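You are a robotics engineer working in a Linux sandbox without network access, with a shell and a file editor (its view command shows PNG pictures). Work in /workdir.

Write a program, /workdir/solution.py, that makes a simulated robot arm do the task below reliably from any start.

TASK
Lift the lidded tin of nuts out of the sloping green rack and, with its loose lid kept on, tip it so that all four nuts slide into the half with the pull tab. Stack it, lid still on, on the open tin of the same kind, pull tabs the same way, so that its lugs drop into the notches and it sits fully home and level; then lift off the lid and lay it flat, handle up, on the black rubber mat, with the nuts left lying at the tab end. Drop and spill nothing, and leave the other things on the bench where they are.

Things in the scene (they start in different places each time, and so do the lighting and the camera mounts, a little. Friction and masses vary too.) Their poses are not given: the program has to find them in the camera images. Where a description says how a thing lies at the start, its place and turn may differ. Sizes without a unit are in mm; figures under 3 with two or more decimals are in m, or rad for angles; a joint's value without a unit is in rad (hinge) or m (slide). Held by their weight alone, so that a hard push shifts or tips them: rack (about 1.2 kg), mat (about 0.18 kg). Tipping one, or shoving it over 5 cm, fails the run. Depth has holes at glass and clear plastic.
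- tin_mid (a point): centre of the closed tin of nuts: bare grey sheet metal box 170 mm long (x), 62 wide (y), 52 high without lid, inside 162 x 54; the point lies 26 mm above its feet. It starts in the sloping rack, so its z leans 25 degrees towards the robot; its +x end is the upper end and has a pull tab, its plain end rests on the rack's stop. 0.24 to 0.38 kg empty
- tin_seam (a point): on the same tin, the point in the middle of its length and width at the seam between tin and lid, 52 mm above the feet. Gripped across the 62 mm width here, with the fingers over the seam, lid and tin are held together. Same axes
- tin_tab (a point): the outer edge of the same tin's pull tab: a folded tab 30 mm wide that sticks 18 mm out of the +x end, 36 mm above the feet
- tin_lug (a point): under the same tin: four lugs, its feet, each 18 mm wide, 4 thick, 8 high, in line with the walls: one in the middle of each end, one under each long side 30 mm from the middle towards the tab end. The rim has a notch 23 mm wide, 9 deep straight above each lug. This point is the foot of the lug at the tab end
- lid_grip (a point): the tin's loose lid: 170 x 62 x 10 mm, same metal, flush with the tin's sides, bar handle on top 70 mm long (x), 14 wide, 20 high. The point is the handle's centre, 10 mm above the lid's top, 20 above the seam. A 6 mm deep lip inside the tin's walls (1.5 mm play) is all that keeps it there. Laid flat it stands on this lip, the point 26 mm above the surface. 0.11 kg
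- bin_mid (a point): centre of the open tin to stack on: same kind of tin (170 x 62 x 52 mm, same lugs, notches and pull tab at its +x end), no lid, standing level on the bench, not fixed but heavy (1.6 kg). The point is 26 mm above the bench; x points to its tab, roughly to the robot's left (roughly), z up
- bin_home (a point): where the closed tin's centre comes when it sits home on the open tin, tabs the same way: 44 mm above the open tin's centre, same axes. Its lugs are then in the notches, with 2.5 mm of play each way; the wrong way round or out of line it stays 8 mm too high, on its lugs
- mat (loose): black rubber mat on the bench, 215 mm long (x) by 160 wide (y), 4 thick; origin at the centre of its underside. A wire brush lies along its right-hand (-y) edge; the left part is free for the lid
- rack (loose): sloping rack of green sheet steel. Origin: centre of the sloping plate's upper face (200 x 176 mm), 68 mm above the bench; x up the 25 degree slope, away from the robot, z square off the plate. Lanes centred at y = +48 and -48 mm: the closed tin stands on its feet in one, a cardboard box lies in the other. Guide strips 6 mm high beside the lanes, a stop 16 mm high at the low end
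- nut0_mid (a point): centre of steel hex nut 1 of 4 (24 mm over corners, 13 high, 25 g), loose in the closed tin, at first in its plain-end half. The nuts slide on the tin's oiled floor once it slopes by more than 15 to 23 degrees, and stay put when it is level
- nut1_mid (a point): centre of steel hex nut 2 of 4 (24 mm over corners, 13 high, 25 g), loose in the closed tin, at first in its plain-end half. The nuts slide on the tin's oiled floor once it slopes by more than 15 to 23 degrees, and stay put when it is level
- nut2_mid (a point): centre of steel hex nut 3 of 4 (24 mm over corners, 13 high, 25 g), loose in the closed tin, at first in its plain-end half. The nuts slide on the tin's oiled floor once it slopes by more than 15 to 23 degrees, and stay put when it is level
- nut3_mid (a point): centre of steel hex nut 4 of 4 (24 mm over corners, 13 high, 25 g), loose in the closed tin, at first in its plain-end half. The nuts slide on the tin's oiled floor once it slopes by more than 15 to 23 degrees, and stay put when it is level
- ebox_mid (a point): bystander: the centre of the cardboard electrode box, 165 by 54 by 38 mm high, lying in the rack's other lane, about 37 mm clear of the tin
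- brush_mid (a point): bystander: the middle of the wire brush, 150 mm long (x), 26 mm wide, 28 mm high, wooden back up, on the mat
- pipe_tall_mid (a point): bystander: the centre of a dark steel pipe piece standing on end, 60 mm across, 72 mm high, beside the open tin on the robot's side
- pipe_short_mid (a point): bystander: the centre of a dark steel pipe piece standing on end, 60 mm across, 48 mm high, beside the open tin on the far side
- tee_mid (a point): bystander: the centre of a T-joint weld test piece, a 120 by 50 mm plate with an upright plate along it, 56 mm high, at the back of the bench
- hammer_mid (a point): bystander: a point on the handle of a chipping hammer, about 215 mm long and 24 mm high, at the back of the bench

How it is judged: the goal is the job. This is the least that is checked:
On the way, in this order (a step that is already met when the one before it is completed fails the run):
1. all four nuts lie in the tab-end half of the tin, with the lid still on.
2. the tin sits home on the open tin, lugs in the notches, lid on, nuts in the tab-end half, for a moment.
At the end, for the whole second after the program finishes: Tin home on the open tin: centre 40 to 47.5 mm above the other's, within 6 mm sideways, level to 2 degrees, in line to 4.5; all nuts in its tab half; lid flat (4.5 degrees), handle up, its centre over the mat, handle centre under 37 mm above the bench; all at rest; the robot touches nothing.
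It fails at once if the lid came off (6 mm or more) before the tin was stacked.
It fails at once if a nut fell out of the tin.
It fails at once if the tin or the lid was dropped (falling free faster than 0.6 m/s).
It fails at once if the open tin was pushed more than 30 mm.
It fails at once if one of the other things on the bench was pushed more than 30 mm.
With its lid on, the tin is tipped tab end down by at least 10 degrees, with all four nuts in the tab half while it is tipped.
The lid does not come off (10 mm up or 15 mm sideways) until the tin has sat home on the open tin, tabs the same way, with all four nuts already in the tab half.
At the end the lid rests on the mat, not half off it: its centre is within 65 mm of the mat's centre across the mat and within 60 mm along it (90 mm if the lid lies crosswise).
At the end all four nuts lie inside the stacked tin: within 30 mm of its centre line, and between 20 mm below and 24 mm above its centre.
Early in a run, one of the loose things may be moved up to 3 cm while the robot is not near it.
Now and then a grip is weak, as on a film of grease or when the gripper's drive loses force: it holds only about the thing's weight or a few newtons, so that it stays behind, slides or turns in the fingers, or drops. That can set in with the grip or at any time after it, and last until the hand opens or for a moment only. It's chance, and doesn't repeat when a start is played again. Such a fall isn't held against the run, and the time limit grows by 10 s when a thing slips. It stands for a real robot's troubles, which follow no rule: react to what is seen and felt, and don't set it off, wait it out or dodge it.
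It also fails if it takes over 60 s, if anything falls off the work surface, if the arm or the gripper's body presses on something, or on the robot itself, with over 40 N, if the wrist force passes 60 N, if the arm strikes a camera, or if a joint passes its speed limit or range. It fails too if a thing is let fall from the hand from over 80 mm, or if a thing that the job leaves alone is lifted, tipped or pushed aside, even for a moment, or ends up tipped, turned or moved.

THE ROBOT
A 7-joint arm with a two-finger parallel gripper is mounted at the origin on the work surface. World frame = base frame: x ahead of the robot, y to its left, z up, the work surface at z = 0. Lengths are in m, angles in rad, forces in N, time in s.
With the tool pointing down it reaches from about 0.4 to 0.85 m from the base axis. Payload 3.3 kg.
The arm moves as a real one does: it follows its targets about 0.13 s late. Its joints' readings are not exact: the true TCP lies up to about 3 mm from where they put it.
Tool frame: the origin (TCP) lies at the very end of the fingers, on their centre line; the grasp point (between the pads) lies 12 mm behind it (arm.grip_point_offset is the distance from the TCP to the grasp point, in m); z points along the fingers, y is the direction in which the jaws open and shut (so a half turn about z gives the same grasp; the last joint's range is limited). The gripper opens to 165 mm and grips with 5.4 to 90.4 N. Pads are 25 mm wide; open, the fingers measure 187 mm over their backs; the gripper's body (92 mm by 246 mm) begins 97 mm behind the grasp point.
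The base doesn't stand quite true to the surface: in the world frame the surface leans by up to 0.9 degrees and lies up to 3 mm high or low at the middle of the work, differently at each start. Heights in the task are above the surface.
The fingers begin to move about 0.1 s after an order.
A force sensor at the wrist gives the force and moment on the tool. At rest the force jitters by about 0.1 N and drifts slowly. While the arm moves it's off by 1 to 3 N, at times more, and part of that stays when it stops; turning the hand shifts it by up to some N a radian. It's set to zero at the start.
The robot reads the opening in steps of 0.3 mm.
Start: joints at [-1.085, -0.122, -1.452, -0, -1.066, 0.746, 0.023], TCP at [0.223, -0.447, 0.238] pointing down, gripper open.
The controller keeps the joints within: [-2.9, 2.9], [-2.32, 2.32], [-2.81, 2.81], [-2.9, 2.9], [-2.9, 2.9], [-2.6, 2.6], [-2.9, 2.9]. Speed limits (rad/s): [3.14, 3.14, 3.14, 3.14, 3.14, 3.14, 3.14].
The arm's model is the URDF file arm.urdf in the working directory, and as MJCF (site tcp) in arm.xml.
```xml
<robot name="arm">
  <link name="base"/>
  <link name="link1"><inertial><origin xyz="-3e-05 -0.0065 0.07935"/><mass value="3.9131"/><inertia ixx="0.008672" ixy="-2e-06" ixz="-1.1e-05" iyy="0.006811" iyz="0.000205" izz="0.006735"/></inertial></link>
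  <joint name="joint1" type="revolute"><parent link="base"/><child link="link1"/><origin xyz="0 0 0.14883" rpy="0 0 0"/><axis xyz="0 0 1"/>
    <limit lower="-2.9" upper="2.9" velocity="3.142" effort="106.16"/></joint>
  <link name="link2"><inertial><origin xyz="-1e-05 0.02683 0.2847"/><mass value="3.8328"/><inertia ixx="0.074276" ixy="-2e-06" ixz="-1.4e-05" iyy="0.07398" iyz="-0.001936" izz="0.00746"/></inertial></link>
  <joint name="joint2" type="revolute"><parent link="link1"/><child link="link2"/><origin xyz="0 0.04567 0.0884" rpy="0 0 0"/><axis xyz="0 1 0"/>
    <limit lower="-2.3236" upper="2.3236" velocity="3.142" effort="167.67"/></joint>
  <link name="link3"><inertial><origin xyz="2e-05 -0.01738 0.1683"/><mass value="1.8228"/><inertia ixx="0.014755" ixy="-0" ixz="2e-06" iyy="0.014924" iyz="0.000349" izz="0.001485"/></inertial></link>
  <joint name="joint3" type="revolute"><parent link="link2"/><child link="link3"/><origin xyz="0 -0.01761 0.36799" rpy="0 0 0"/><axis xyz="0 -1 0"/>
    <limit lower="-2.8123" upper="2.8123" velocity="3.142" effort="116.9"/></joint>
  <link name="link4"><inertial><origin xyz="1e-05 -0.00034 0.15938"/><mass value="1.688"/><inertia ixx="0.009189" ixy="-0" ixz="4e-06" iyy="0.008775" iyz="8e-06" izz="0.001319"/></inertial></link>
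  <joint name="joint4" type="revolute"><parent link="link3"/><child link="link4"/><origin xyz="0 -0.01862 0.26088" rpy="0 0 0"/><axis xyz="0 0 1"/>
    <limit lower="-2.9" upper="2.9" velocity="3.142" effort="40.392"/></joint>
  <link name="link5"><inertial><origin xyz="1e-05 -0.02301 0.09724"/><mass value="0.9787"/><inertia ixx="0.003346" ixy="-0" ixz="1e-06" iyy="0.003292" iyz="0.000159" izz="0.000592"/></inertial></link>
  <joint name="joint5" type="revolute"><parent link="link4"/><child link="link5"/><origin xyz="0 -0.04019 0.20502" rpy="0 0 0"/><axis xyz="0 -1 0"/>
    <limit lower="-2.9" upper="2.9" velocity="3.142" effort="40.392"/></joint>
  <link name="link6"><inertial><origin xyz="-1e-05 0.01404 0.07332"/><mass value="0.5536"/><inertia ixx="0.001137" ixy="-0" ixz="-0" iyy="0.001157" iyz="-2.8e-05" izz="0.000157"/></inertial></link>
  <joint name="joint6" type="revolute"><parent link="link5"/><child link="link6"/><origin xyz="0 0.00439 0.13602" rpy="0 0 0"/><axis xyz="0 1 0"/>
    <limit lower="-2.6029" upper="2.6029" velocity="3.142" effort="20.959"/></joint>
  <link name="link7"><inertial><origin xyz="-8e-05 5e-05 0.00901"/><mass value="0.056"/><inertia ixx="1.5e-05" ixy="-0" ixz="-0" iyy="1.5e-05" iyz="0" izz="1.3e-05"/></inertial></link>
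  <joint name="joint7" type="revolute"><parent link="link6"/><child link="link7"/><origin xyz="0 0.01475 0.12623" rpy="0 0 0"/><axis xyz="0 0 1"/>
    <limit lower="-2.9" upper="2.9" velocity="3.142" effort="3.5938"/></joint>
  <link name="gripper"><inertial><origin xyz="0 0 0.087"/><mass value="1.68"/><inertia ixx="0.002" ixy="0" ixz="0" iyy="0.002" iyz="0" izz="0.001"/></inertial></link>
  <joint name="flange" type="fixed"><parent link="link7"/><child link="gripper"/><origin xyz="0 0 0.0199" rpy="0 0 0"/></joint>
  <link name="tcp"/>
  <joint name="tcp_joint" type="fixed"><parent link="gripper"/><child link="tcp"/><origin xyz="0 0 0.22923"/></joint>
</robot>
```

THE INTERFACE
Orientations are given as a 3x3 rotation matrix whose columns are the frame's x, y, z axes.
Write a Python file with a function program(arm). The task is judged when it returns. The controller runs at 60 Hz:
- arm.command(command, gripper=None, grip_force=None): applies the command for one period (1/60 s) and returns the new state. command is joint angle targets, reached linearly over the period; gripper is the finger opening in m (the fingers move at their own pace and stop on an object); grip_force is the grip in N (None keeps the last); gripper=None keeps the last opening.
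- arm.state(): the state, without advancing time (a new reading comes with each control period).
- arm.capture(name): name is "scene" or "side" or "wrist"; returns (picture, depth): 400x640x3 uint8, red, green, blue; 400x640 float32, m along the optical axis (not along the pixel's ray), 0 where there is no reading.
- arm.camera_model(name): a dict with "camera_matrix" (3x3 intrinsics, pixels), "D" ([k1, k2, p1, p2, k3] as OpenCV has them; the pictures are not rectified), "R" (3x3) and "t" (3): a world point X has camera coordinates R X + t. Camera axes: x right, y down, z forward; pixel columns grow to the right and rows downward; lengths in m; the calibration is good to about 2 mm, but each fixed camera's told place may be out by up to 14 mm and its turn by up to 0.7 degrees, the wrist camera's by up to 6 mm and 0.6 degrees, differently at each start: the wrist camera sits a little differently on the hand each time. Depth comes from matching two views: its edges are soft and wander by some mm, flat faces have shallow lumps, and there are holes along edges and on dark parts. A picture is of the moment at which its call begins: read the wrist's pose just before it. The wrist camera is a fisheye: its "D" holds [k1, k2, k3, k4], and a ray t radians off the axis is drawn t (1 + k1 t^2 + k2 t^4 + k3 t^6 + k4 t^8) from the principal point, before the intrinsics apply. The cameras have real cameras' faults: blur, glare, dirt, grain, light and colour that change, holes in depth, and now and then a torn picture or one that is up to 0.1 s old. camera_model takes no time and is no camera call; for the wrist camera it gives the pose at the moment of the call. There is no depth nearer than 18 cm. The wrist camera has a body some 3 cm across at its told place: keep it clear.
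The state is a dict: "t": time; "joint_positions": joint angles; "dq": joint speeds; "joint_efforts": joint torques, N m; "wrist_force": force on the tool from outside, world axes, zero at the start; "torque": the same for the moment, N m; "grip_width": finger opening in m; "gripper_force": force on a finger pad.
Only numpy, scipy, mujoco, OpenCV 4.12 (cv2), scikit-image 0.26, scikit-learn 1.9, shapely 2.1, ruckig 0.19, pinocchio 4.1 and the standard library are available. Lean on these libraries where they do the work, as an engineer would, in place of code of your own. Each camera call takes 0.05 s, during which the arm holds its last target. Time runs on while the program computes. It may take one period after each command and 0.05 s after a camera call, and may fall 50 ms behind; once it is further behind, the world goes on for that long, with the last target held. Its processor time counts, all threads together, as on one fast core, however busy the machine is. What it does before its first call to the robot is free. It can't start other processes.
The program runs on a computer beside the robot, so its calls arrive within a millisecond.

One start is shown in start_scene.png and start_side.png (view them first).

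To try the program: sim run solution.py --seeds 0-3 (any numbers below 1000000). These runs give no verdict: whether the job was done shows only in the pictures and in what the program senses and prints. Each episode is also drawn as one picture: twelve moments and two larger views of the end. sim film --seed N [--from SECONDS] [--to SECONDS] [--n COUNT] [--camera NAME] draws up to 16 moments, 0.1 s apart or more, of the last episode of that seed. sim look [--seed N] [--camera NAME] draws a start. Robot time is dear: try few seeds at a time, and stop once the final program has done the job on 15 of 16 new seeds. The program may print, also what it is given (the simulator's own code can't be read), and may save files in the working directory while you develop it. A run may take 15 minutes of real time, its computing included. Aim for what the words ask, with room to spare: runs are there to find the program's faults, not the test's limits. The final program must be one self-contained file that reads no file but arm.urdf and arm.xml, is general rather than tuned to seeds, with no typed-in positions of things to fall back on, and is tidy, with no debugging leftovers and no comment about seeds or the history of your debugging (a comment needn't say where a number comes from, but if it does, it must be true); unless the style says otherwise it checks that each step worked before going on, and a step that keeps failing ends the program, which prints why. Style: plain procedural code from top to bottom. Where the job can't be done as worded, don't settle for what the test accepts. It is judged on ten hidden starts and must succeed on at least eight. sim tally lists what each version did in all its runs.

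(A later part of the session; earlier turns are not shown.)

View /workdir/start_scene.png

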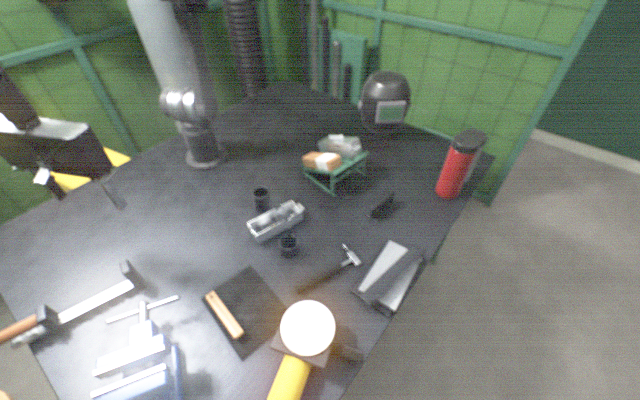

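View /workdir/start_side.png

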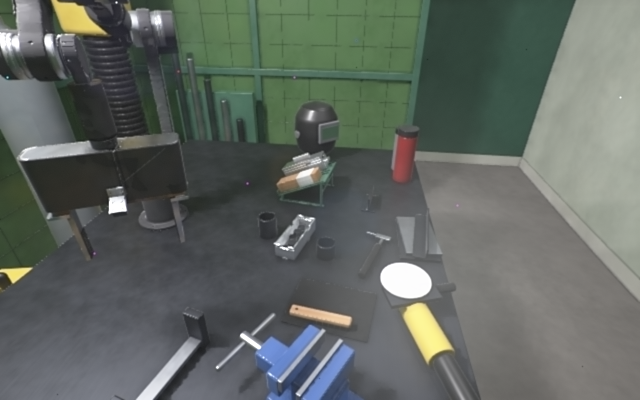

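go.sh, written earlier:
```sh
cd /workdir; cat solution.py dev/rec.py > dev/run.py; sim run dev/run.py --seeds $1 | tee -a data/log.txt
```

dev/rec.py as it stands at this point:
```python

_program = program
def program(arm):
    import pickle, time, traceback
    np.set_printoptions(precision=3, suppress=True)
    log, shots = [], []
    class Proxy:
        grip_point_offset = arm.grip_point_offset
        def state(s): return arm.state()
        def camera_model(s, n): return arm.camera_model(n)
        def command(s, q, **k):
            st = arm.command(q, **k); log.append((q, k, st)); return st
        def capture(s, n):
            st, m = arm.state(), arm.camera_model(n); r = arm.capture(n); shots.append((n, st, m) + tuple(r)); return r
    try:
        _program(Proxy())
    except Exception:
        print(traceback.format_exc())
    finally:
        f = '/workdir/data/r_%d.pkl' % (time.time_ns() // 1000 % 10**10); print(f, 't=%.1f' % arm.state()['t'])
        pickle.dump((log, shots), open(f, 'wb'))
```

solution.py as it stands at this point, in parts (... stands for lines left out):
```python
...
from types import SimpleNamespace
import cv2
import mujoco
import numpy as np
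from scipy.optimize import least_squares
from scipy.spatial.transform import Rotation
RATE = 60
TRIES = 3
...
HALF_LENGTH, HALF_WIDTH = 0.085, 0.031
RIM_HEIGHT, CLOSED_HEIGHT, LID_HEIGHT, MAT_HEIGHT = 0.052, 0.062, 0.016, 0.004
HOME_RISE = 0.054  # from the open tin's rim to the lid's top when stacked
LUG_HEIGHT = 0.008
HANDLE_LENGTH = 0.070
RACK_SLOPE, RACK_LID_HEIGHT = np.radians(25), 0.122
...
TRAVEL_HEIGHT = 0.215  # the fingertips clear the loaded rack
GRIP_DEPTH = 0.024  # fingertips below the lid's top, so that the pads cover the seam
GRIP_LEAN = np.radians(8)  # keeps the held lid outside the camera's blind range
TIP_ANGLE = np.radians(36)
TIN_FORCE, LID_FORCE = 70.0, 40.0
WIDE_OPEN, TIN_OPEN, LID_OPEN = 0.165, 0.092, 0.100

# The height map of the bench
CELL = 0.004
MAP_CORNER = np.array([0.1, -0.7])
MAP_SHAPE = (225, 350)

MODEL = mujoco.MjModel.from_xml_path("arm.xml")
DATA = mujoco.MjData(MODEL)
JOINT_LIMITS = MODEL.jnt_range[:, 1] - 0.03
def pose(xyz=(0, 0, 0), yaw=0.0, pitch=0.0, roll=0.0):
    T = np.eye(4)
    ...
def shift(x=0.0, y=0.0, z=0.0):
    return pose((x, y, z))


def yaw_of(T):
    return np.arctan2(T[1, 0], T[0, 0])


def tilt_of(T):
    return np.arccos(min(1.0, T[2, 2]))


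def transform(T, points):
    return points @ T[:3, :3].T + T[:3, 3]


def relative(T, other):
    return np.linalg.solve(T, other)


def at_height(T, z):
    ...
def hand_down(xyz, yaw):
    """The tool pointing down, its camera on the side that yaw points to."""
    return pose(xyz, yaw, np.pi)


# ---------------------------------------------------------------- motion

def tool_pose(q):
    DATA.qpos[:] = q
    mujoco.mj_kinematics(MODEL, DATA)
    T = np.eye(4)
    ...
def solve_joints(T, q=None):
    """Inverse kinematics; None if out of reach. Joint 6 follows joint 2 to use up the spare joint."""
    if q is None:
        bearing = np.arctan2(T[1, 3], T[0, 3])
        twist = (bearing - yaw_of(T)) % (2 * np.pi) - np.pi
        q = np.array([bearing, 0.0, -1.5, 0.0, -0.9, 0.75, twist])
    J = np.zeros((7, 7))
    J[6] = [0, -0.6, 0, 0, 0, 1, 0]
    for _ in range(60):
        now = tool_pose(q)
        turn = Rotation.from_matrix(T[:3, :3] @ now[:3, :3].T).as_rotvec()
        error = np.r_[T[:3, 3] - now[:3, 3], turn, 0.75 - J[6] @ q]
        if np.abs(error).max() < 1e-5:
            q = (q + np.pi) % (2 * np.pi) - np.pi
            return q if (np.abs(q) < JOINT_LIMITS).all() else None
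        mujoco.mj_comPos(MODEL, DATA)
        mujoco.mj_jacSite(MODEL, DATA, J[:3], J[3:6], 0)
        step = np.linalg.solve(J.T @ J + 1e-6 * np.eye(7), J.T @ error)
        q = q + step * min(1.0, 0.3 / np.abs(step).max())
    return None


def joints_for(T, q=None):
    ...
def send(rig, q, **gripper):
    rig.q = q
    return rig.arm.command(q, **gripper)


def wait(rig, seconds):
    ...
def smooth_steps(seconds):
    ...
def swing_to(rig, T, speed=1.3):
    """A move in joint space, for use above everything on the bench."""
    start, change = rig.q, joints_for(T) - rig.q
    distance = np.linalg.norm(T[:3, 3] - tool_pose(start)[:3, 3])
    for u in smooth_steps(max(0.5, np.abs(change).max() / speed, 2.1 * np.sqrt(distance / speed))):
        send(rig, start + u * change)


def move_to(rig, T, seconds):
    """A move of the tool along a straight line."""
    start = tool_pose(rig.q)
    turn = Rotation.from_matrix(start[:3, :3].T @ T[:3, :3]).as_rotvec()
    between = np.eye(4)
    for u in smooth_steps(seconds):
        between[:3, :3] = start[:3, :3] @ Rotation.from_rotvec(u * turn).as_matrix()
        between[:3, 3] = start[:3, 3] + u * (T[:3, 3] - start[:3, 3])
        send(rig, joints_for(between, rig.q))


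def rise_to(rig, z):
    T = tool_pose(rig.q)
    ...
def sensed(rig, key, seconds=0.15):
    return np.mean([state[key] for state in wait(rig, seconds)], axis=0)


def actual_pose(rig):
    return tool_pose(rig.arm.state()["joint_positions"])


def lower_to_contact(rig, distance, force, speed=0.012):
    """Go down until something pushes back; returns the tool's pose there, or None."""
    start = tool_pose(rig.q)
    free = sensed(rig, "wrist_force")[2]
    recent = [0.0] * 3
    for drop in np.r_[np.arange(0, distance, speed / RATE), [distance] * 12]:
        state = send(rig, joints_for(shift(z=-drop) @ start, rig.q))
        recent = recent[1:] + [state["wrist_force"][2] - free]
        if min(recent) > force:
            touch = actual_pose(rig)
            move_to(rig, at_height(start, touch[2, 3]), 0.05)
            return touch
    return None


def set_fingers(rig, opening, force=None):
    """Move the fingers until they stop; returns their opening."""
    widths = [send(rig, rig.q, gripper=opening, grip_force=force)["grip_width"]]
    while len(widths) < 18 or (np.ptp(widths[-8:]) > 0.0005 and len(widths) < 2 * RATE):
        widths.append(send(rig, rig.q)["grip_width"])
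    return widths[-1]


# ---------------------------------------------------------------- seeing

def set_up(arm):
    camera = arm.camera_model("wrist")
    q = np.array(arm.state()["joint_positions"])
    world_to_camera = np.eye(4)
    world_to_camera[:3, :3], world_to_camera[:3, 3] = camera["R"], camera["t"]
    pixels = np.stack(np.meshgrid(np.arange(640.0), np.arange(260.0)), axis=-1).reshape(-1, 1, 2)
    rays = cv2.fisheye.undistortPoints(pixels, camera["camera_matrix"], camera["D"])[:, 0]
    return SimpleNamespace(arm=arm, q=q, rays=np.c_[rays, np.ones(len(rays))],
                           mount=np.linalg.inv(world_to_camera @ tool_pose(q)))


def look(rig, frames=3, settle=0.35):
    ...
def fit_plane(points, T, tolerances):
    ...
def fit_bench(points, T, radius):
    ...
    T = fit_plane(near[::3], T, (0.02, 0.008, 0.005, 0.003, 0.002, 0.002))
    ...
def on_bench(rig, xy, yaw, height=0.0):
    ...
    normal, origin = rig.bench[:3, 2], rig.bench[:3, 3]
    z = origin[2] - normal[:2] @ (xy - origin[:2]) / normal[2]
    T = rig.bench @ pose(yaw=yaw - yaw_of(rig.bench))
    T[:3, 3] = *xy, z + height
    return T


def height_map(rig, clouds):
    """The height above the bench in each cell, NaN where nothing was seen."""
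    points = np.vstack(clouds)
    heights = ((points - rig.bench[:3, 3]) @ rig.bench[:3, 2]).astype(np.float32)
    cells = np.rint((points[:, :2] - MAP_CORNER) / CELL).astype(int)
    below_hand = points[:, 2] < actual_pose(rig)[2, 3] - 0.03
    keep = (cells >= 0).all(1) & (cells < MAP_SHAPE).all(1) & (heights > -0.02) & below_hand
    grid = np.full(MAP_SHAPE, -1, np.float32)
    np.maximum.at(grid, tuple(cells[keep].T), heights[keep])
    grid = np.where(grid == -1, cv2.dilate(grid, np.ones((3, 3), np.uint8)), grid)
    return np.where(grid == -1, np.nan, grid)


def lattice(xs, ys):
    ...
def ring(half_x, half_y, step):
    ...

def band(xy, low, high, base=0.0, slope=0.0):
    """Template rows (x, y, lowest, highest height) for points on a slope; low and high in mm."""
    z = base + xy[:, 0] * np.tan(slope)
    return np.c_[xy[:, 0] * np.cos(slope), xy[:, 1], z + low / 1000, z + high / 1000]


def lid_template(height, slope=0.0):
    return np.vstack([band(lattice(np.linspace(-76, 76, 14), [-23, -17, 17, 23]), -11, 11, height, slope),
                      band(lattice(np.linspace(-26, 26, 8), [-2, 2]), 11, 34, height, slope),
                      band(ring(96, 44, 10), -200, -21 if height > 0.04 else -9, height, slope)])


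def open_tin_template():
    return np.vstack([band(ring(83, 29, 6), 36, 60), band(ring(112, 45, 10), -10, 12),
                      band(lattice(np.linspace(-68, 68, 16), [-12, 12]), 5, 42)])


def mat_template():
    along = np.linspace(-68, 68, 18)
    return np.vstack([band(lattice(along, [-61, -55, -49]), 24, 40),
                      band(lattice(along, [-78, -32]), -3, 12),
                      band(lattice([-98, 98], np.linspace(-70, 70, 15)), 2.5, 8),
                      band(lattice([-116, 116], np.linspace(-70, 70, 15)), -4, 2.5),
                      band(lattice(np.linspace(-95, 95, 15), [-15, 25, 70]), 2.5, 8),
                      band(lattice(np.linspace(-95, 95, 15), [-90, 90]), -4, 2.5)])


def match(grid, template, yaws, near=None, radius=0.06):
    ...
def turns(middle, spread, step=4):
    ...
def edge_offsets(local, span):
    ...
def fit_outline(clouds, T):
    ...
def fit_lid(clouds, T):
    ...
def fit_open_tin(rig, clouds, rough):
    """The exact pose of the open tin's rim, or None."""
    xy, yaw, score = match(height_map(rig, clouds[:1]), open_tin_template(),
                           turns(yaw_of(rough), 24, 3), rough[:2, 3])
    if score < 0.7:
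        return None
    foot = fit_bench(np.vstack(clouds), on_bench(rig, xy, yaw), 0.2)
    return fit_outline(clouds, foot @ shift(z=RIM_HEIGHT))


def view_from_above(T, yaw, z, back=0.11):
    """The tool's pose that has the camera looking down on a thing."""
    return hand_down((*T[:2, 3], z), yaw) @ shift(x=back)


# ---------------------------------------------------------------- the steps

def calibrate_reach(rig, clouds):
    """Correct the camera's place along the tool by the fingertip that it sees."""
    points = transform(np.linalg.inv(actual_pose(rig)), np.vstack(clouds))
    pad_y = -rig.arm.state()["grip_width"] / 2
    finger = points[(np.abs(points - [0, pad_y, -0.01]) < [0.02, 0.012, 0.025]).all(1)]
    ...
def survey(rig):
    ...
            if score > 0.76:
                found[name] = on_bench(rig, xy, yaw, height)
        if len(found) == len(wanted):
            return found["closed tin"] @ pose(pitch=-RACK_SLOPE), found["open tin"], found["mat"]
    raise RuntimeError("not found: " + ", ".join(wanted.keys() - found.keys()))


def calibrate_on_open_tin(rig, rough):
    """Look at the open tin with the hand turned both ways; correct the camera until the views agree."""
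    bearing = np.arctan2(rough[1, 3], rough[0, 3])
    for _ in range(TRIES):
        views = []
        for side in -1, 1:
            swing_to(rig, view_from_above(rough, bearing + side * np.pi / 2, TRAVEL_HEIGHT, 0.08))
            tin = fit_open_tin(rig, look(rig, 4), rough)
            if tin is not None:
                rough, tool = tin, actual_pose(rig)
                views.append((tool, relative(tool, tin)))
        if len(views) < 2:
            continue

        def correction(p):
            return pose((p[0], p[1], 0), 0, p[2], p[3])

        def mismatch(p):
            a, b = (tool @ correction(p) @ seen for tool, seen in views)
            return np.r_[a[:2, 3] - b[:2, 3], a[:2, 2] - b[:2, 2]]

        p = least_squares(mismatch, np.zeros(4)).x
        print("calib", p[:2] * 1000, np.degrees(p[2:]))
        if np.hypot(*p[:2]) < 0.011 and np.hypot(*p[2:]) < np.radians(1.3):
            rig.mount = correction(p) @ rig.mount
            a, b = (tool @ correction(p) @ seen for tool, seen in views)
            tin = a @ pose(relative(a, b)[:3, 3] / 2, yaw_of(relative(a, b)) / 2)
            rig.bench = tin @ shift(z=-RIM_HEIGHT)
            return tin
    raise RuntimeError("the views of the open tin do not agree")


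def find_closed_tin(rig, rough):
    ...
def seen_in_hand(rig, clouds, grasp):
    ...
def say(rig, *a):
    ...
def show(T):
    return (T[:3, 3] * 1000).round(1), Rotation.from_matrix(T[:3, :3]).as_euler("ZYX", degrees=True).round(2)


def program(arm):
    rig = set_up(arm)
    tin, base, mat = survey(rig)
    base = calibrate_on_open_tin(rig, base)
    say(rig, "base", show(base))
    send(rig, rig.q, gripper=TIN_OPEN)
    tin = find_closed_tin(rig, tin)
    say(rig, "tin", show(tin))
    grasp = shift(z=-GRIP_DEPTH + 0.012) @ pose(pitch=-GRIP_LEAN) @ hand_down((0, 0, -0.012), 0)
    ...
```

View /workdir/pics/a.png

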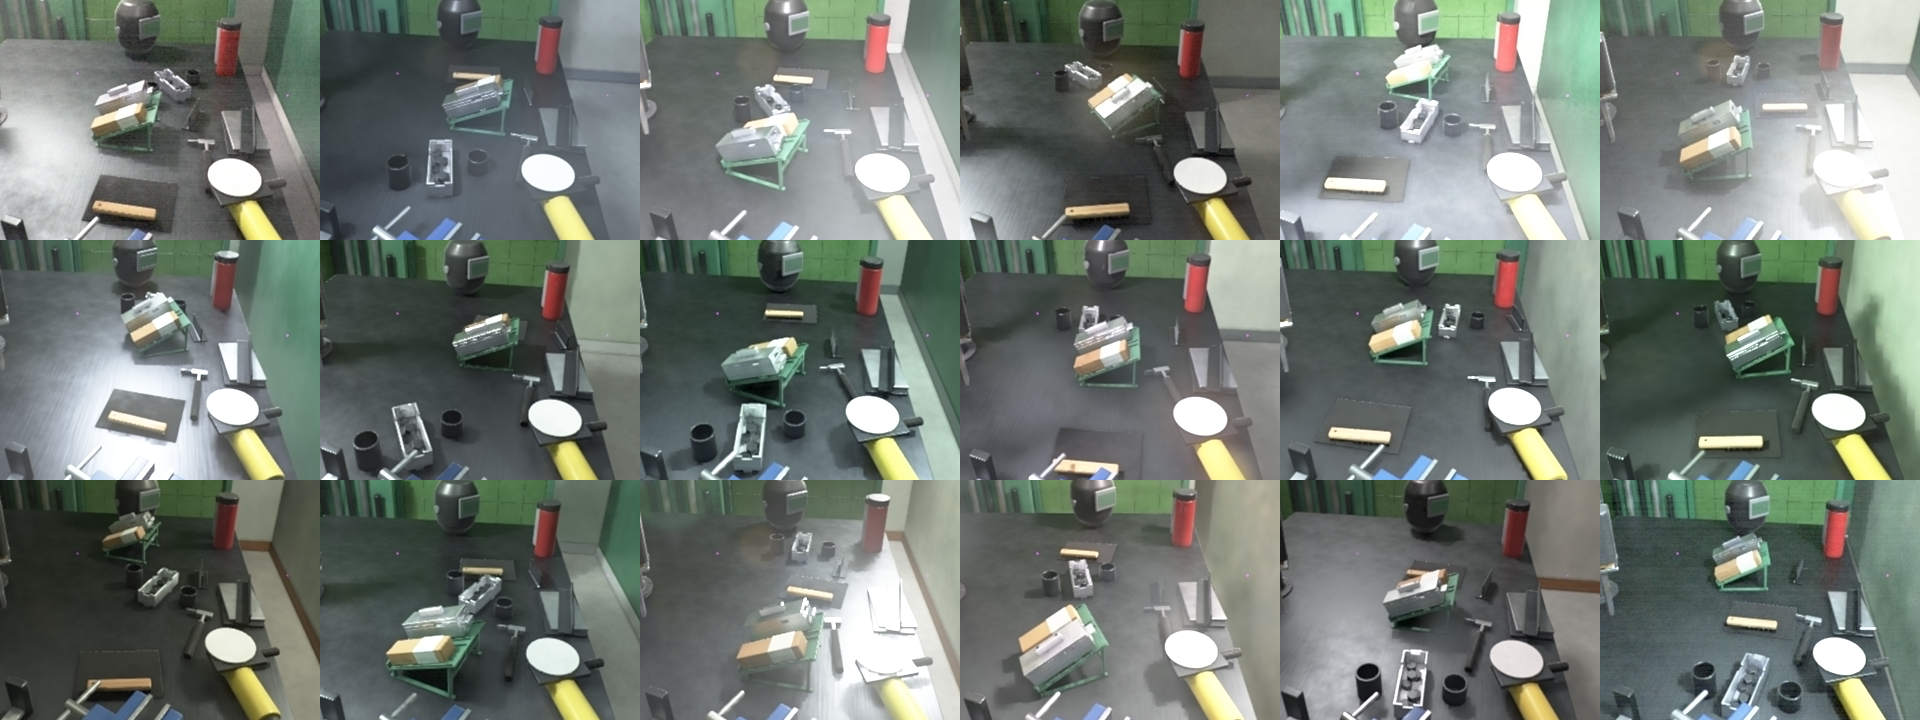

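```bash
cd /workdir; cp solution.py dev/v1_solution.py; python3 - <<'E'
s=open('solution.py').read()
head=s[:s.index('# ---------------------------------------------------------------- the steps')]
def rep(a,b):
    global head
    assert head.count(a)==1,a
    head=head.replace(a,b)
rep(head[head.index('RATE = 60'):head.index('# The height map of the bench')],'''RATE = 60
TRIES = 3  # for a look, a grip or a tip
ROUNDS = 5  # for taking hold of the tin or the lid afresh

# The things (m, rad, N)
HALF_LENGTH, HALF_WIDTH = 0.085, 0.031
RIM_HEIGHT, CLOSED_HEIGHT, LID_HEIGHT, MAT_HEIGHT = 0.052, 0.062, 0.016, 0.004
HOME_RISE = 0.054  # from the open tin's rim to the lid's top when stacked
LUG_HEIGHT = 0.008
TAB_DROP = 0.025  # from the lid's top down to the tab
HANDLE_LENGTH = 0.070
RACK_SLOPE = np.radians(25)
LEAST_TIN_WEIGHT = 3.0  # well over the lid's weight alone
NUT_MOMENT = 0.09  # N m; four nuts that slide the tin's length shift about 0.11

# Where a thing can rest: (height of the lid's top above the bench, slope)
TIN_RESTS = [(0.122, RACK_SLOPE), (CLOSED_HEIGHT, 0.0), (RIM_HEIGHT + HOME_RISE, 0.0)]
LID_RESTS = [(LID_HEIGHT + MAT_HEIGHT / 2, 0.0), (RIM_HEIGHT + HOME_RISE, 0.0), (0.080, RACK_SLOPE)]

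# The handling (m, rad, N)
TRAVEL_HEIGHT = 0.215  # the fingertips and a held tin clear the rack
GRIP_LEAN = np.radians(8)  # keeps the held tin's lid outside the camera's blind range
ARM_FLEX = 0.0008  # how far outside its aim the loaded arm sets the tin
TIN_FORCE, LID_FORCE, SOFT_FORCE = 80.0, 50.0, 5.4
TIN_OPEN, LID_OPEN = 0.092, 0.100
LID_PLACE = 0.02  # from the mat's centre to the middle of its free part

''')
rep('''    return pose(xyz, yaw, np.pi)
''','''    return pose(xyz, yaw, np.pi)


# The tool's pose in the frame of what it holds. The tin is gripped over the seam, the camera
# towards the tab; the lid by the ends of its handle, which keeps the wide gripper over the mat.
TIN_GRASP = shift(z=-0.012) @ pose(pitch=-GRIP_LEAN) @ hand_down((0, 0, -0.012), 0)
TURNED_GRASP = pose(yaw=np.pi) @ TIN_GRASP
LID_GRASP = hand_down((0, 0, 0.004), -np.pi / 2)
''')
rep('''def tilt_of(T):
    return np.arccos(min(1.0, T[2, 2]))
''','''def tilt_of(T):
    return np.arccos(min(1.0, T[2, 2]))


def bearing_of(T):
    return np.arctan2(T[1, 3], T[0, 3])
''')
rep('''        bearing = np.arctan2(T[1, 3], T[0, 3])
        twist = (bearing - yaw_of(T)) % (2 * np.pi) - np.pi
        q = np.array([bearing, 0.0,''','''        twist = (bearing_of(T) - yaw_of(T)) % (2 * np.pi) - np.pi
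        q = np.array([bearing_of(T), 0.0,''')
rep('''    rig.q = q
    return rig.arm.command(q, **gripper)
''','''    """One control period. Notes it when the pads press less than they should."""
    rig.q = q
    state = rig.arm.command(q, **gripper)
    rig.weak = state["gripper_force"] < 0.85 * rig.grip_force
    rig.slipped = rig.slipped or rig.weak
    return state
''')
rep('''def move_to(rig, T, seconds):
    """A move of the tool along a straight line."""''','''def move_to(rig, T, seconds, stop_on_slip=False):
    """A move of the tool along a straight line."""''')
rep('''    for u in smooth_steps(seconds):
        between''','''    for u in smooth_steps(seconds):
        if stop_on_slip and rig.slipped:
            return
        between''')
rep(head[head.index('def lower_to_contact'):head.index('def set_fingers')],'''def press_towards(rig, T, force, speed):
    """Go straight towards T until something pushes back; returns the tool's pose there, or None."""
    start = tool_pose(rig.q)
    way = T[:3, 3] - start[:3, 3]
    length = max(np.linalg.norm(way), 1e-6)
    free = sensed(rig, "wrist_force")
    pushes = [0.0] * 3
    for travelled in np.r_[np.arange(0, length, speed / RATE), [length] * 12]:
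        state = send(rig, joints_for(pose(way * travelled / length) @ start, rig.q))
        pushes = pushes[1:] + [(free - state["wrist_force"]) @ way / length]
        if min(pushes) > force:
            touch = actual_pose(rig)
            move_to(rig, pose(-0.001 * way / length) @ touch, 0.1)
            return touch
    return None


''')
rep('''    return widths[-1]
''','''    return widths[-1]


def let_go(rig, opening):
    rig.grip_force = 0.0
    if set_fingers(rig, opening) < opening - 0.005:
        raise RuntimeError("the fingers do not open")


def holds(rig, width):
    return abs(rig.arm.state()["grip_width"] - width) < 0.003
''')
rep('''                           mount=np.linalg.inv(world_to_camera @ tool_pose(q)))''','''                           mount=np.linalg.inv(world_to_camera @ tool_pose(q)),
                           bench=np.eye(4), obstacles=np.full(MAP_SHAPE, np.nan, np.float32),
                           grip_force=0.0, weak=False, slipped=False, tips=0)''')
rep('''def height_map(rig, clouds):
    """The height above the bench in each cell, NaN where nothing was seen."""
    points = np.vstack(clouds)
''','''def height_map(rig, points, around):
    """The height above the bench in each cell, NaN where nothing was seen. Renews the bench's plane."""
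    rig.bench = fit_bench(points, on_bench(rig, around[:2, 3], 0), 0.35)
''')
rep('''def lid_template(height, slope=0.0):
''','''def lid_template(height, slope):
    """A lid's top, its handle, and the drop all round."""
''')
rep("-21 if height > 0.04 else -9","-21 if height > 0.1 else -9")
rep('''def open_tin_template():
''','''def open_tin_template():
    """The rim, the bench around it, and the inside."""
''')
rep('''def mat_template():
''','''def mat_template():
    """The brush, then both sides of the mat's edges."""
''')
rep('''    xy, yaw, score = match(height_map(rig, clouds[:1]), open_tin_template(),
                           turns(yaw_of(rough), 24, 3), rough[:2, 3])
''','''    grid = height_map(rig, clouds[0], rough)
    if not rig.grip_force:
        rig.obstacles = np.fmax(rig.obstacles, grid)
    xy, yaw, score = match(grid, open_tin_template(), turns(yaw_of(rough), 24, 3), rough[:2, 3])
''')
rep('''def view_from_above(T, yaw, z, back=0.11):
    """The tool's pose that has the camera looking down on a thing."""
    return hand_down((*T[:2, 3], z), yaw) @ shift(x=back)
''','''def tab_drop(clouds, T):
    """How far the tab lies below the lid's top; None if there is no tab at the frame's +x end."""
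    local = transform(np.linalg.inv(T), np.vstack(clouds))
    tab = local[(np.abs(local - [0.096, 0, -0.03]) < [0.005, 0.011, 0.015]).all(1)]
    return -np.median(tab[:, 2]) if len(tab) > 3 * len(clouds) else None


def look_down_on(rig, T, yaw, frames=3):
    """Bring the camera over a thing, on the side of the hand that yaw points to, and look."""
    back = min(0.09, np.hypot(*T[:2, 3]) - 0.26)
    rise_to(rig, TRAVEL_HEIGHT)
    swing_to(rig, hand_down((*T[:2, 3], TRAVEL_HEIGHT), yaw) @ shift(x=back))
    return look(rig, frames)


def overviews(rig):
    """Look at the bench from the middle, the left and the right; yields the growing height map."""
    clouds = []
    rise_to(rig, TRAVEL_HEIGHT)
    for bearing in 0.0, 0.45, -0.45:
        swing_to(rig, pose(yaw=bearing) @ hand_down((0.38, 0, 0.3), 0))
        clouds += look(rig, 1)
        yield height_map(rig, np.vstack(clouds), shift(x=0.55))
''')
steps='''# ---------------------------------------------------------------- finding the things

def survey(rig):
    """The rough poses of the closed tin, the open tin and the mat."""
    height, slope = TIN_RESTS[0]
    wanted = {"closed tin": (lid_template(height, slope), turns(0, 60), height),
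              "open tin": (open_tin_template(), turns(np.pi / 2, 76), RIM_HEIGHT),
              "mat": (mat_template(), turns(0, 48), MAT_HEIGHT)}
    found = {}
    for grid in overviews(rig):
        rig.obstacles = grid
        for name, (template, yaws, height) in wanted.items():
            xy, yaw, score = match(grid, template, yaws)
            if score > 0.76:
                found[name] = on_bench(rig, xy, yaw, height)
        if len(found) == len(wanted):
            return found["closed tin"] @ pose(pitch=-slope), found["open tin"], found["mat"]
    raise RuntimeError("not found: " + ", ".join(wanted.keys() - found.keys()))


def calibrate_on_fingertip(rig):
    """Correct the camera's place along the tool by the tip of the wide-open finger that it sees."""
    points = transform(np.linalg.inv(actual_pose(rig)), np.vstack(look(rig, 3, settle=0)))
    pad_y = -rig.arm.state()["grip_width"] / 2
    finger = points[(np.abs(points - [0, pad_y, -0.01]) < [0.02, 0.012, 0.025]).all(1)]
    if len(finger) < 100:
        print("The fingertip is not to be seen; the camera's told height is kept.")
        return
    pad = finger[np.abs(finger[:, 1] - np.median(finger[:, 1])) < 0.002]
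    strips = np.array_split(pad[np.argsort(pad[:, 0])], 12)
    tip = np.median([strip[:, 2].max() for strip in strips]) + 0.001  # depth stops short of edges
    rig.mount = shift(z=-np.clip(tip, -0.007, 0.007)) @ rig.mount


def calibrate_on_open_tin(rig, rough):
    """Correct the camera's place and tilt until two opposite views agree on the open tin's pose."""
    def correction(p):
        return pose((p[0], p[1], 0), 0, p[2], p[3])

    def mismatch(p, views):
        a, b = (tool @ correction(p) @ seen for tool, seen in views)
        return np.r_[a[:2, 3] - b[:2, 3], a[:2, 2] - b[:2, 2]]

    views = {}
    for side in (-1, 1) * TRIES:
        clouds = look_down_on(rig, rough, bearing_of(rough) + side * np.pi / 2, 4)
        tin = fit_open_tin(rig, clouds, rough)
        if tin is None:
            continue
        rough, tool = tin, actual_pose(rig)
        views[side] = tool, relative(tool, tin)
        if len(views) < 2:
            continue
        p = least_squares(mismatch, np.zeros(4), args=(views.values(),)).x
        if np.hypot(*p[:2]) < 0.011 and np.hypot(*p[2:]) < np.radians(1.3):
            rig.mount = correction(p) @ rig.mount
            a, b = (tool @ correction(p) @ seen for tool, seen in views.values())
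            return halfway(a, b)
    raise RuntimeError("no two views of the open tin agree")


def halfway(a, b):
    step = relative(a, b)
    return a @ pose(step[:3, 3] / 2, yaw_of(step) / 2)


def inspect(rig, rough, grasp, tabbed):
    """Look closely at a lid, on its tin or not; returns its exact pose, or None if it is not there."""
    clouds = look_down_on(rig, rough, yaw_of(rough @ grasp) + np.pi)
    slope = np.arcsin(rough[2, 0])
    for _ in range(TRIES):
        grid = height_map(rig, clouds[0], rough)
        height = relative(rig.bench, rough)[2, 3]
        xy, yaw, score = match(grid, lid_template(height, slope), turns(yaw_of(rough), 24, 3), rough[:2, 3])
        T = fit_lid(clouds, on_bench(rig, xy, yaw, height) @ pose(pitch=-slope)) if score > 0.7 else None
        if T is not None:
            turned = T @ pose(yaw=np.pi)
            backwards = tabbed and tab_drop(clouds, T) is None and tab_drop(clouds, turned) is not None
            return turned if backwards and tilt_of(T) < RACK_SLOPE / 2 else T
        clouds = look(rig, settle=0)
    return None


def locate(rig, rough, grasp, rests, name):
    """The exact pose of the closed tin or the lid; searches the bench if it is not where expected."""
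    tabbed = rests is TIN_RESTS
    T = None if rough is None else inspect(rig, rough, grasp, tabbed)
    if T is not None:
        return T
    print(f"The {name} is not where it should be; searching.")
    for grid in overviews(rig):
        finds = [match(grid, lid_template(height, slope), turns(0, 60) if slope else turns(np.pi / 2, 88))
                 + (height, slope) for height, slope in rests]
        xy, yaw, score, height, slope = max(finds, key=lambda find: find[2])
        if score > 0.76:
            T = inspect(rig, on_bench(rig, xy, yaw, height) @ pose(pitch=-slope), grasp, tabbed)
        if T is not None:
            return T
    raise RuntimeError(f"the {name} is nowhere to be found with its handle up")


def obstacle_heights(rig, T, xs, ys):
    """The known heights under a lattice (mm) in the frame T, a row for each point; NaN if unseen."""
    xy = lattice(xs, ys) @ pose(yaw=yaw_of(T))[:2, :2].T + T[:2, 3]
    cells = np.clip(np.rint((xy - MAP_CORNER) / CELL).astype(int), 0, np.array(MAP_SHAPE) - 1)
    return rig.obstacles[tuple(cells.T)]


def free_place(rig, turn):
    """The nearest place on the bench with room for the tin and the hand; turn is from the bearing."""
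    places = [on_bench(rig, reach * np.array([np.cos(bearing), np.sin(bearing)]), bearing + turn, CLOSED_HEIGHT)
              for reach in np.arange(0.29, 0.7, 0.03) for bearing in turns(0, 48, 6)]
    hand = tool_pose(rig.q)[:2, 3]
    for T in sorted(places, key=lambda T: np.linalg.norm(T[:2, 3] - hand)):
        under_tin = obstacle_heights(rig, T, np.arange(-120, 121, 5), np.arange(-70, 71, 5))
        under_hand = obstacle_heights(rig, T, np.arange(-120, 121, 10), np.arange(-150, 151, 10))
        if (under_tin > 0.012).mean() < 0.01 and np.isnan(under_tin).mean() < 0.3 \\
                and (under_hand > 0.11).mean() < 0.01:
            return T
    raise RuntimeError("there is no free place to set the tin down")


# ---------------------------------------------------------------- the steps

def pick_up(rig, thing, grasp, width, opening, force, weight=None):
    """Grip a thing and lift it clear. If it does not come along, leave it there and return False."""
    send(rig, rig.q, gripper=opening)
    gripping = thing @ grasp
    above = thing @ shift(z=0.05) @ grasp
    if abs((yaw_of(above) - yaw_of(tool_pose(rig.q)) + np.pi) % (2 * np.pi) - np.pi) > 0.6:
        swing_to(rig, at_height(above, TRAVEL_HEIGHT))
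    move_to(rig, above, 0.6 + 2 * np.linalg.norm(relative(tool_pose(rig.q), above)[:3, 3]))
    move_to(rig, gripping, 0.7)
    wait(rig, 0.15)
    for _ in range(TRIES):
        unloaded = sensed(rig, "wrist_force")
        set_fingers(rig, width - 0.03, force)
        rig.grip_force, rig.slipped = force, False
        wait(rig, 0.15)
        if not rig.slipped:
            break
        print("The grip is weak; gripping again.")
        let_go(rig, opening)
    good = not rig.slipped and holds(rig, width)
    if good and weight:
        # Weigh it while the lid's lip would still be in the tin, should only the lid have come.
        move_to(rig, thing @ shift(0.002, 0, 0.0045) @ grasp, 0.3, stop_on_slip=True)
        for _ in range(5):
            good = not rig.slipped and (unloaded - sensed(rig, "wrist_force", 0.12))[2] > weight
            if good or rig.slipped:
                break
    if good:
        move_to(rig, thing @ shift(0.003 if weight else 0, 0, 0.025) @ grasp, 0.5, stop_on_slip=True)
        good = not rig.slipped and holds(rig, width)
    if not good:
        print("It did not come along properly; putting it back.")
        if np.linalg.norm(relative(actual_pose(rig), gripping)[:3, 3]) < 0.004:
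            move_to(rig, gripping, 0.1)
        else:
            press_towards(rig, gripping, 5.0, 0.03)
        let_go(rig, opening)
        move_to(rig, above, 0.6)
    return good


def tip_nuts(rig, base):
    """Tip the held tin in view of the open one. Returns whether the nuts slid, and the open tin's pose."""
    station = on_bench(rig, base[:2, 3], bearing_of(base)) @ shift(x=-0.21)
    beneath = np.nan_to_num(obstacle_heights(rig, station, np.arange(-130, 131, 5), np.arange(-70, 71, 5)))
    station = station @ shift(z=max(0.235, np.percentile(beneath, 98) + 0.135))
    swing_to(rig, station @ TIN_GRASP, 1.0)
    again = fit_open_tin(rig, look(rig), base)
    if again is not None and np.linalg.norm(relative(base, again)[:2, 3]) > 0.006:
        print("The open tin has been moved.")
        base = again
    before = sensed(rig, "torque", 0.2)
    for angle in np.radians([36, 44, 44]):
        if rig.weak or not holds(rig, 2 * HALF_WIDTH):
            return False, base
        move_to(rig, station @ pose(pitch=angle) @ TIN_GRASP, 1.1)
        wait(rig, 0.55)
        move_to(rig, station @ TIN_GRASP, 1.0)
        wait(rig, 0.35)
        moment = (sensed(rig, "torque", 0.25) - before) @ station[:3, 1]
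        # After an earlier tip the nuts may be at the tab end already, with no way left to go.
        if moment > NUT_MOMENT or rig.tips:
            rig.tips += 1
            return True, base
    if rig.slipped:
        rig.tips += 1
        return False, base
    raise RuntimeError("the nuts do not all slide to the tab end")


def pose_in_hand(rig, grasp):
    """The tool's pose in the held tin's frame as the camera sees it; None if the tin has slid too far."""
    for settle in 0.3, 0.0:
        clouds = look(rig, 4, settle)
        expected = actual_pose(rig) @ np.linalg.inv(grasp)
        tin = fit_lid(clouds, expected)
        if tin is None:
            continue
        slid = relative(expected, tin)
        drop = tab_drop(clouds, tin)
        lid_ajar = drop is not None and drop > TAB_DROP + 0.003
        if lid_ajar or abs(slid[2, 3]) > 0.006 or tilt_of(slid) > np.radians(6):
            return None
        # The jaws centre and square the tin, so a turn seen in it is partly the camera's, partly noise.
        slid = pose((slid[0, 3], 0, slid[2, 3]), yaw_of(slid) / 2, -np.arcsin(slid[2, 0]))
        return relative(slid, grasp)
    return None


def seat(rig, home, held):
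    """Lower the tin until its lugs are in the notches, feeling around if they land on the rim."""
    aim = pose(-ARM_FLEX * np.array([np.cos(bearing_of(home)), np.sin(bearing_of(home)), 0])) @ home
    seconds = 1.0
    for x, y in 0.003 * np.array([(0, 0), (0, 1), (0, -1), (1, 0), (-1, 0), (1, 1), (-1, -1), (1, -1), (-1, 1)]):
        move_to(rig, aim @ shift(x, y, LUG_HEIGHT + 0.005) @ held, seconds)
        wait(rig, 0.2)
        touch = press_towards(rig, aim @ shift(x, y, -0.006) @ held, 4.0, 0.014)
        if touch is not None and relative(home @ held, touch)[2, 3] > -LUG_HEIGHT / 2:
            return True
        if touch is None or rig.weak:
            return False
        print("The lugs missed the notches.")
        move_to(rig, shift(z=0.004) @ tool_pose(rig.q), 0.2)
        seconds = 0.3
    return False


def set_down(rig, grasp, turn):
    """Stand the held tin on a free part of the bench; returns where, or None if the hand is empty."""
    place = None
    if holds(rig, 2 * HALF_WIDTH):
        place = free_place(rig, turn)
        rise_to(rig, TRAVEL_HEIGHT)
        swing_to(rig, at_height(place @ grasp, TRAVEL_HEIGHT), 1.0)
        move_to(rig, place @ shift(z=0.055) @ grasp, 0.7)
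        wait(rig, 0.2)
        touch = press_towards(rig, place @ shift(z=-0.006) @ grasp, 4.0, 0.035)
        if touch is not None and touch[2, 3] > (place @ grasp)[2, 3] + 0.008:
            # It hangs askew: a soft grip lets the bench turn it level.
            send(rig, rig.q, grip_force=SOFT_FORCE)
            press_towards(rig, place @ grasp, 10.0, 0.035)
    let_go(rig, TIN_OPEN)
    return place


def stack_tin(rig, tin, base):
    """Take the tin, tip it and seat it on the open one; returns its pose there."""
    tipped, grasp = False, TIN_GRASP
    tin = locate(rig, tin, grasp, TIN_RESTS, "closed tin")
    for _ in range(ROUNDS):
        if not pick_up(rig, tin, grasp, 2 * HALF_WIDTH, TIN_OPEN, TIN_FORCE, LEAST_TIN_WEIGHT):
            tin = locate(rig, tin, grasp, TIN_RESTS, "closed tin")
            continue
        rise_to(rig, TRAVEL_HEIGHT + 0.01)
        if not tipped:
            tipped, base = tip_nuts(rig, base)
        home = base @ shift(z=HOME_RISE)
        in_reach = solve_joints(home @ pose(yaw=0.03) @ grasp) is not None
        if tipped and in_reach:
            swing_to(rig, at_height(home @ grasp, tool_pose(rig.q)[2, 3]), 1.0)
            held = pose_in_hand(rig, grasp)
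            tipped = held is not None
            if tipped and seat(rig, home, held):
                let_go(rig, TIN_OPEN)
                tin = locate(rig, home, LID_GRASP, TIN_RESTS, "closed tin")
                error = relative(home, tin)
                if (np.abs(error[:3, 3]) < [0.006, 0.006, 0.003]).all() and tilt_of(error) < np.radians(2):
                    return tin
                print("The tin does not sit home; taking it again.")
                tipped = tilt_of(error) < np.radians(10)
                grasp = grasp if tipped else TIN_GRASP
                continue
        print("Setting the tin down for a new grip.")
        turn_round = tipped and (grasp is TURNED_GRASP or not in_reach)
        tin = set_down(rig, grasp, np.pi / 2 if turn_round or grasp is TURNED_GRASP else 0.0)
        tipped = turn_round and not rig.slipped
        grasp = TURNED_GRASP if tipped else TIN_GRASP
        tin = locate(rig, tin, grasp, TIN_RESTS, "closed tin")
    raise RuntimeError("the tin could not be stacked")


def find_mat(rig, rough):
    """The pose of the mat's top from a look at it, with the hand already above it."""
    for settle in 0.3, 0.0, 0.0:
        grid = height_map(rig, look(rig, 1, settle)[0], rough)
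        xy, yaw, score = match(grid, mat_template(), turns(yaw_of(rough), 24, 2), rough[:2, 3])
        if score > 0.68:
            return on_bench(rig, xy, yaw, MAT_HEIGHT)
    raise RuntimeError("the mat is not to be seen")


def lay_lid(rig, lid, mat):
    """Lift off the lid and lay it on the free part of the mat."""
    mat_seen = False
    for _ in range(ROUNDS):
        if pick_up(rig, lid, LID_GRASP, HANDLE_LENGTH, LID_OPEN, LID_FORCE):
            rise_to(rig, TRAVEL_HEIGHT)
            swing_to(rig, at_height(mat @ shift(y=LID_PLACE + 0.02) @ LID_GRASP, TRAVEL_HEIGHT))
            if not mat_seen:
                mat, mat_seen = find_mat(rig, mat), True
            lid = mat @ shift(y=LID_PLACE, z=LID_HEIGHT)
            if holds(rig, HANDLE_LENGTH):
                move_to(rig, lid @ shift(z=0.025 if rig.slipped else 0.012) @ LID_GRASP, 1.1)
                wait(rig, 0.2)
                press_towards(rig, lid @ shift(z=-0.003) @ LID_GRASP, 2.5, 0.018)
            let_go(rig, LID_OPEN)
        lid = locate(rig, lid, LID_GRASP, LID_RESTS, "lid")
        on_mat = relative(mat, lid)
        if (np.abs(on_mat[:3, 3] - [0, LID_PLACE, LID_HEIGHT]) < [0.025, 0.025, 0.004]).all() \\
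                and tilt_of(on_mat) < np.radians(3):
            return
    raise RuntimeError("the lid could not be laid on the mat")


def program(arm):
    rig = set_up(arm)
    try:
        tin, base, mat = survey(rig)
        calibrate_on_fingertip(rig)
        base = calibrate_on_open_tin(rig, base)
        lid = stack_tin(rig, tin, base)
        lay_lid(rig, lid, mat)
        print("Done: the tin is stacked and its lid lies on the mat.")
    except RuntimeError as reason:
        print("Stopped:", reason)
'''
open('solution.py','w').write(head+steps)
E
cat > dev/rec.py <<'E'

import functools as _ft
_T = [None]
def _show(T):
    return "None" if T is None else "%s %s" % ((T[:3, 3] * 1000).round(1), Rotation.from_matrix(T[:3, :3]).as_euler("ZYX", degrees=True).round(1))
_p = print
def print(*a): _p("%.1f" % _T[0].state()["t"], *a)
def _wrap(name, fn):
    f = globals()[name]
    def g(*a, **k):
        r = f(*a, **k); fn(r, *a); return r
    globals()[name] = g
_sc = []
_wrap("match", lambda r, *a: _sc.append(round(float(r[2]), 2)))
_wrap("calibrate_on_open_tin", lambda r, *a: print("base", _show(r)))
_wrap("inspect", lambda r, rig, rough, *a: print("inspect", _show(r), "| rel", r is not None and _show(relative(rough, r))))
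_wrap("pose_in_hand", lambda r, rig, g: print("held", _show(None if r is None else g @ np.linalg.inv(r))))
_wrap("tab_drop", lambda r, *a: _sc.append(r and "tab%.1f" % (r * 1000)))
_wrap("press_towards", lambda r, rig, T, *a: print("touch", r is not None and "%.1f above end" % ((r - T)[2, 3] * 1000)))
_wrap("sensed", lambda r, rig, key, *a: key == "torque" and _tq.append(r))
_tq = []
_wrap("tip_nuts", lambda r, rig, b: print("tip", r[0], [round(float(np.linalg.norm(t - _tq[0])), 3) for t in _tq[1:]], _tq.clear() or ""))
_program = program
def program(arm):
    import pickle, time, traceback
    _T[0] = arm
    np.set_printoptions(precision=3, suppress=True)
    log, shots = [], []
    class Proxy:
        grip_point_offset = arm.grip_point_offset
        def state(s): return arm.state()
        def camera_model(s, n): return arm.camera_model(n)
        def command(s, q, **k):
            st = arm.command(q, **k); log.append((q, k, st)); return st
        def capture(s, n):
            st, m = arm.state(), arm.camera_model(n); r = arm.capture(n); shots.append((n, st, m) + tuple(r)); return r
    try:
        _program(Proxy())
    except Exception:
        print(traceback.format_exc())
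    finally:
        last, o = 0, []
        for q, k, s in log:
            g = s['gripper_force']
            if abs(g - last) > 8: o.append('%.2f:%.0f' % (s['t'], g)); last = g
        print("pad", *o); print("scores", *_sc)
        f = '/workdir/data/r_%d.pkl' % (time.time_ns() // 1000 % 10**10); print(f)
        pickle.dump((log, shots), open(f, 'wb'))
E
sed -i 's/| tee/| grep -v drawn | tee/' dev/go.sh; df -h . | tail -1; bash dev/go.sh 107-110
```

```text
/dev/vda        252G  3.5G   78G   5% /
seed 107: ran (50.53 s, 0.42 s of it while the program computed)
  peaks (forces smoothed over 0.04 s; joint_speed as a share of its limit): {'wrist_N': 16.77, 'joint_speed': 0.78}
  printed:
    9.5 base [ 471.5 -358.7   50.2] [116.9   0.5   0.5]
    11.5 inspect [593.2  20.  115.9] [ -1.8 -25.   -0.9] | rel [-1.3  0.2 -5.5] [5.6 0.2 1.9]
    14.6 It did not come along properly; putting it back.
    15.6 touch 5.5 above end
    18.3 inspect [594.2  19.  116. ] [ -1.6 -25.   -0.9] | rel [ 0.9 -1.  -0.4] [0.2 0.  0.1]
    20.7 The grip is weak; gripping again.
    28.8 tip True [0.095] 
    32.0 held [-0.1 -0.   0.9] [ 0. -0. -0.]
    34.7 touch 5.7 above end
    37.7 inspect [ 472.5 -360.3  103.9] [117.3   0.5   0.3] | rel [-2.3  0.2 -0.3] [ 0.4  0.  -0.2]
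    46.5 touch 2.4 above end
    49.1 inspect [656.1 295.5  14.5] [-9.7 -0.  -0.6] | rel [ 0.7 -0.2 -0.2] [ 0.3  0.1 -0.2]
    49.1 Done: the tin is stacked and its lid lies on the mat.
    49.1 pad 13.63:80 14.62:60 14.63:34 14.65:19 14.67:80 15.68:0 20.43:80 20.62:57 20.64:49 20.81:0 21.61:80 34.79:0 39.77:50 46.58:4
    49.1 scores 0.98 0.75 0.84 1.0 0.76 0.92 1.0 0.89 0.94 0.94 0.92 0.97 tab23.8 0.97 tab24.0 0.88 tab24.0 0.98 tab23.9 0.87 0.98
    49.1 /workdir/data/r_1492127458.pkl
seed 108: ran (41.21 s, 0.44 s of it while the program computed)
  peaks (forces smoothed over 0.04 s; joint_speed as a share of its limit): {'wrist_N': 18.42, 'joint_speed': 0.77}
  printed:
    9.6 base [ 522.5 -356.4   46.8] [94.4  0.1 -0.9]
    11.3 inspect [ 480.5 -146.6  115.7] [-17.9 -25.8   0.3] | rel [ 6.6 -0.9 -6.5] [-5.1  0.  -2.7]
    20.1 tip True [0.105] 
    23.0 held [ 0.3 -0.   0.5] [-0.3 -0.1  0. ]
    25.7 touch 6.0 above end
    28.8 inspect [ 522.  -357.5  101. ] [94.5  0.  -0.7] | rel [-1.1 -0.2  0.2] [ 0.1 -0.   0.1]
    37.2 touch 3.2 above end
    39.8 inspect [552.9 376.4  20.4] [-3.8 -1.2  0.7] | rel [-0.2  0.5 -0.1] [ 0.2 -0.1  0.2]
    39.8 Done: the tin is stacked and its lid lies on the mat.
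    39.8 pad 13.45:80 25.83:0 30.88:55 37.28:2
    39.8 scores 0.94 0.57 0.86 0.92 0.56 0.92 0.99 0.9 0.91 0.94 0.95 0.99 tab24.6 0.88 tab24.1 0.98 tab24.4 0.86 1.0
    39.8 /workdir/data/r_1463451367.pkl
seed 109: ran (47.5 s, 0.33 s of it while the program computed)
  peaks (forces smoothed over 0.04 s; joint_speed as a share of its limit): {'wrist_N': 9.04, 'joint_speed': 0.77}
  printed:
    9.6 base [457.1 213.3  49. ] [94.8  0.9 -0.6]
    11.5 inspect [524.4   7.  119.6] [  2.9 -25.6  -1.7] | rel [-3.6  7.2 -8.5] [2.2 0.2 0.5]
    13.8 The grip is weak; gripping again.
    28.2 tip True [0.087, 0.085, 0.092] 
    30.1 held [-1.1  0.  -1.8] [-0.9 -0.4  0. ]
    32.6 touch 7.6 above end
    35.9 inspect [458.4 213.1 103.1] [94.9  1.  -0.6] | rel [-1.2 -1.9  0. ] [0.1 0.1 0. ]
    43.5 touch 2.8 above end
    46.1 inspect [ 568.9 -363.6   26. ] [-3.9 -0.4 -1. ] | rel [-0.4  0.1  0.2] [0.1 0.1 0.2]
    46.1 Done: the tin is stacked and its lid lies on the mat.
    46.1 pad 13.56:80 13.74:60 13.76:37 13.79:26 13.94:0 14.74:80 17.14:60 17.16:34 17.18:19 17.19:80 32.77:0 37.94:50 43.62:0
    46.1 scores 0.99 0.86 0.51 1.0 0.93 0.52 1.0 0.91 0.84 0.93 0.97 0.88 tab24.0 0.9 tab26.2 0.96 tab24.0 0.84 1.0
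    46.1 /workdir/data/r_1474954409.pkl
seed 110: ran (36.47 s, 0.35 s of it while the program computed)
  peaks (forces smoothed over 0.04 s; joint_speed as a share of its limit): {'wrist_N': 10.08, 'joint_speed': 0.77}
  printed:
    6.9 base [643.2 204.4  49.7] [84.  -0.2 -1.1]
    8.9 inspect [454.5  87.4 115.1] [ -1.3 -26.2  -0. ] | rel [ 2.8  3.4 -8.9] [-1.2  0.  -0.6]
    17.4 tip True [0.105] 
    19.2 held [-0.7 -0.   0.9] [0.3 0.1 0. ]
    21.7 touch 6.7 above end
    24.9 inspect [643.2 204.1 104.7] [83.4 -0.1 -1.4] | rel [-0.2 -1.1  1. ] [-0.6  0.1 -0.3]
    32.4 touch 3.6 above end
    35.0 inspect [ 437.4 -304.4   13.7] [-4.1 -0.8 -0.4] | rel [ 0.2 -0.4  0.5] [-0.1  0.  -0.2]
    35.0 Done: the tin is stacked and its lid lies on the mat.
    35.0 pad 11.02:80 21.84:0 26.99:50 32.52:0
    35.0 scores 0.91 0.86 0.82 0.97 0.95 0.88 tab24.3 0.83 tab24.2 0.97 tab23.5 0.89 1.0
    35.0 /workdir/data/r_1446454094.pkl
4 run
```

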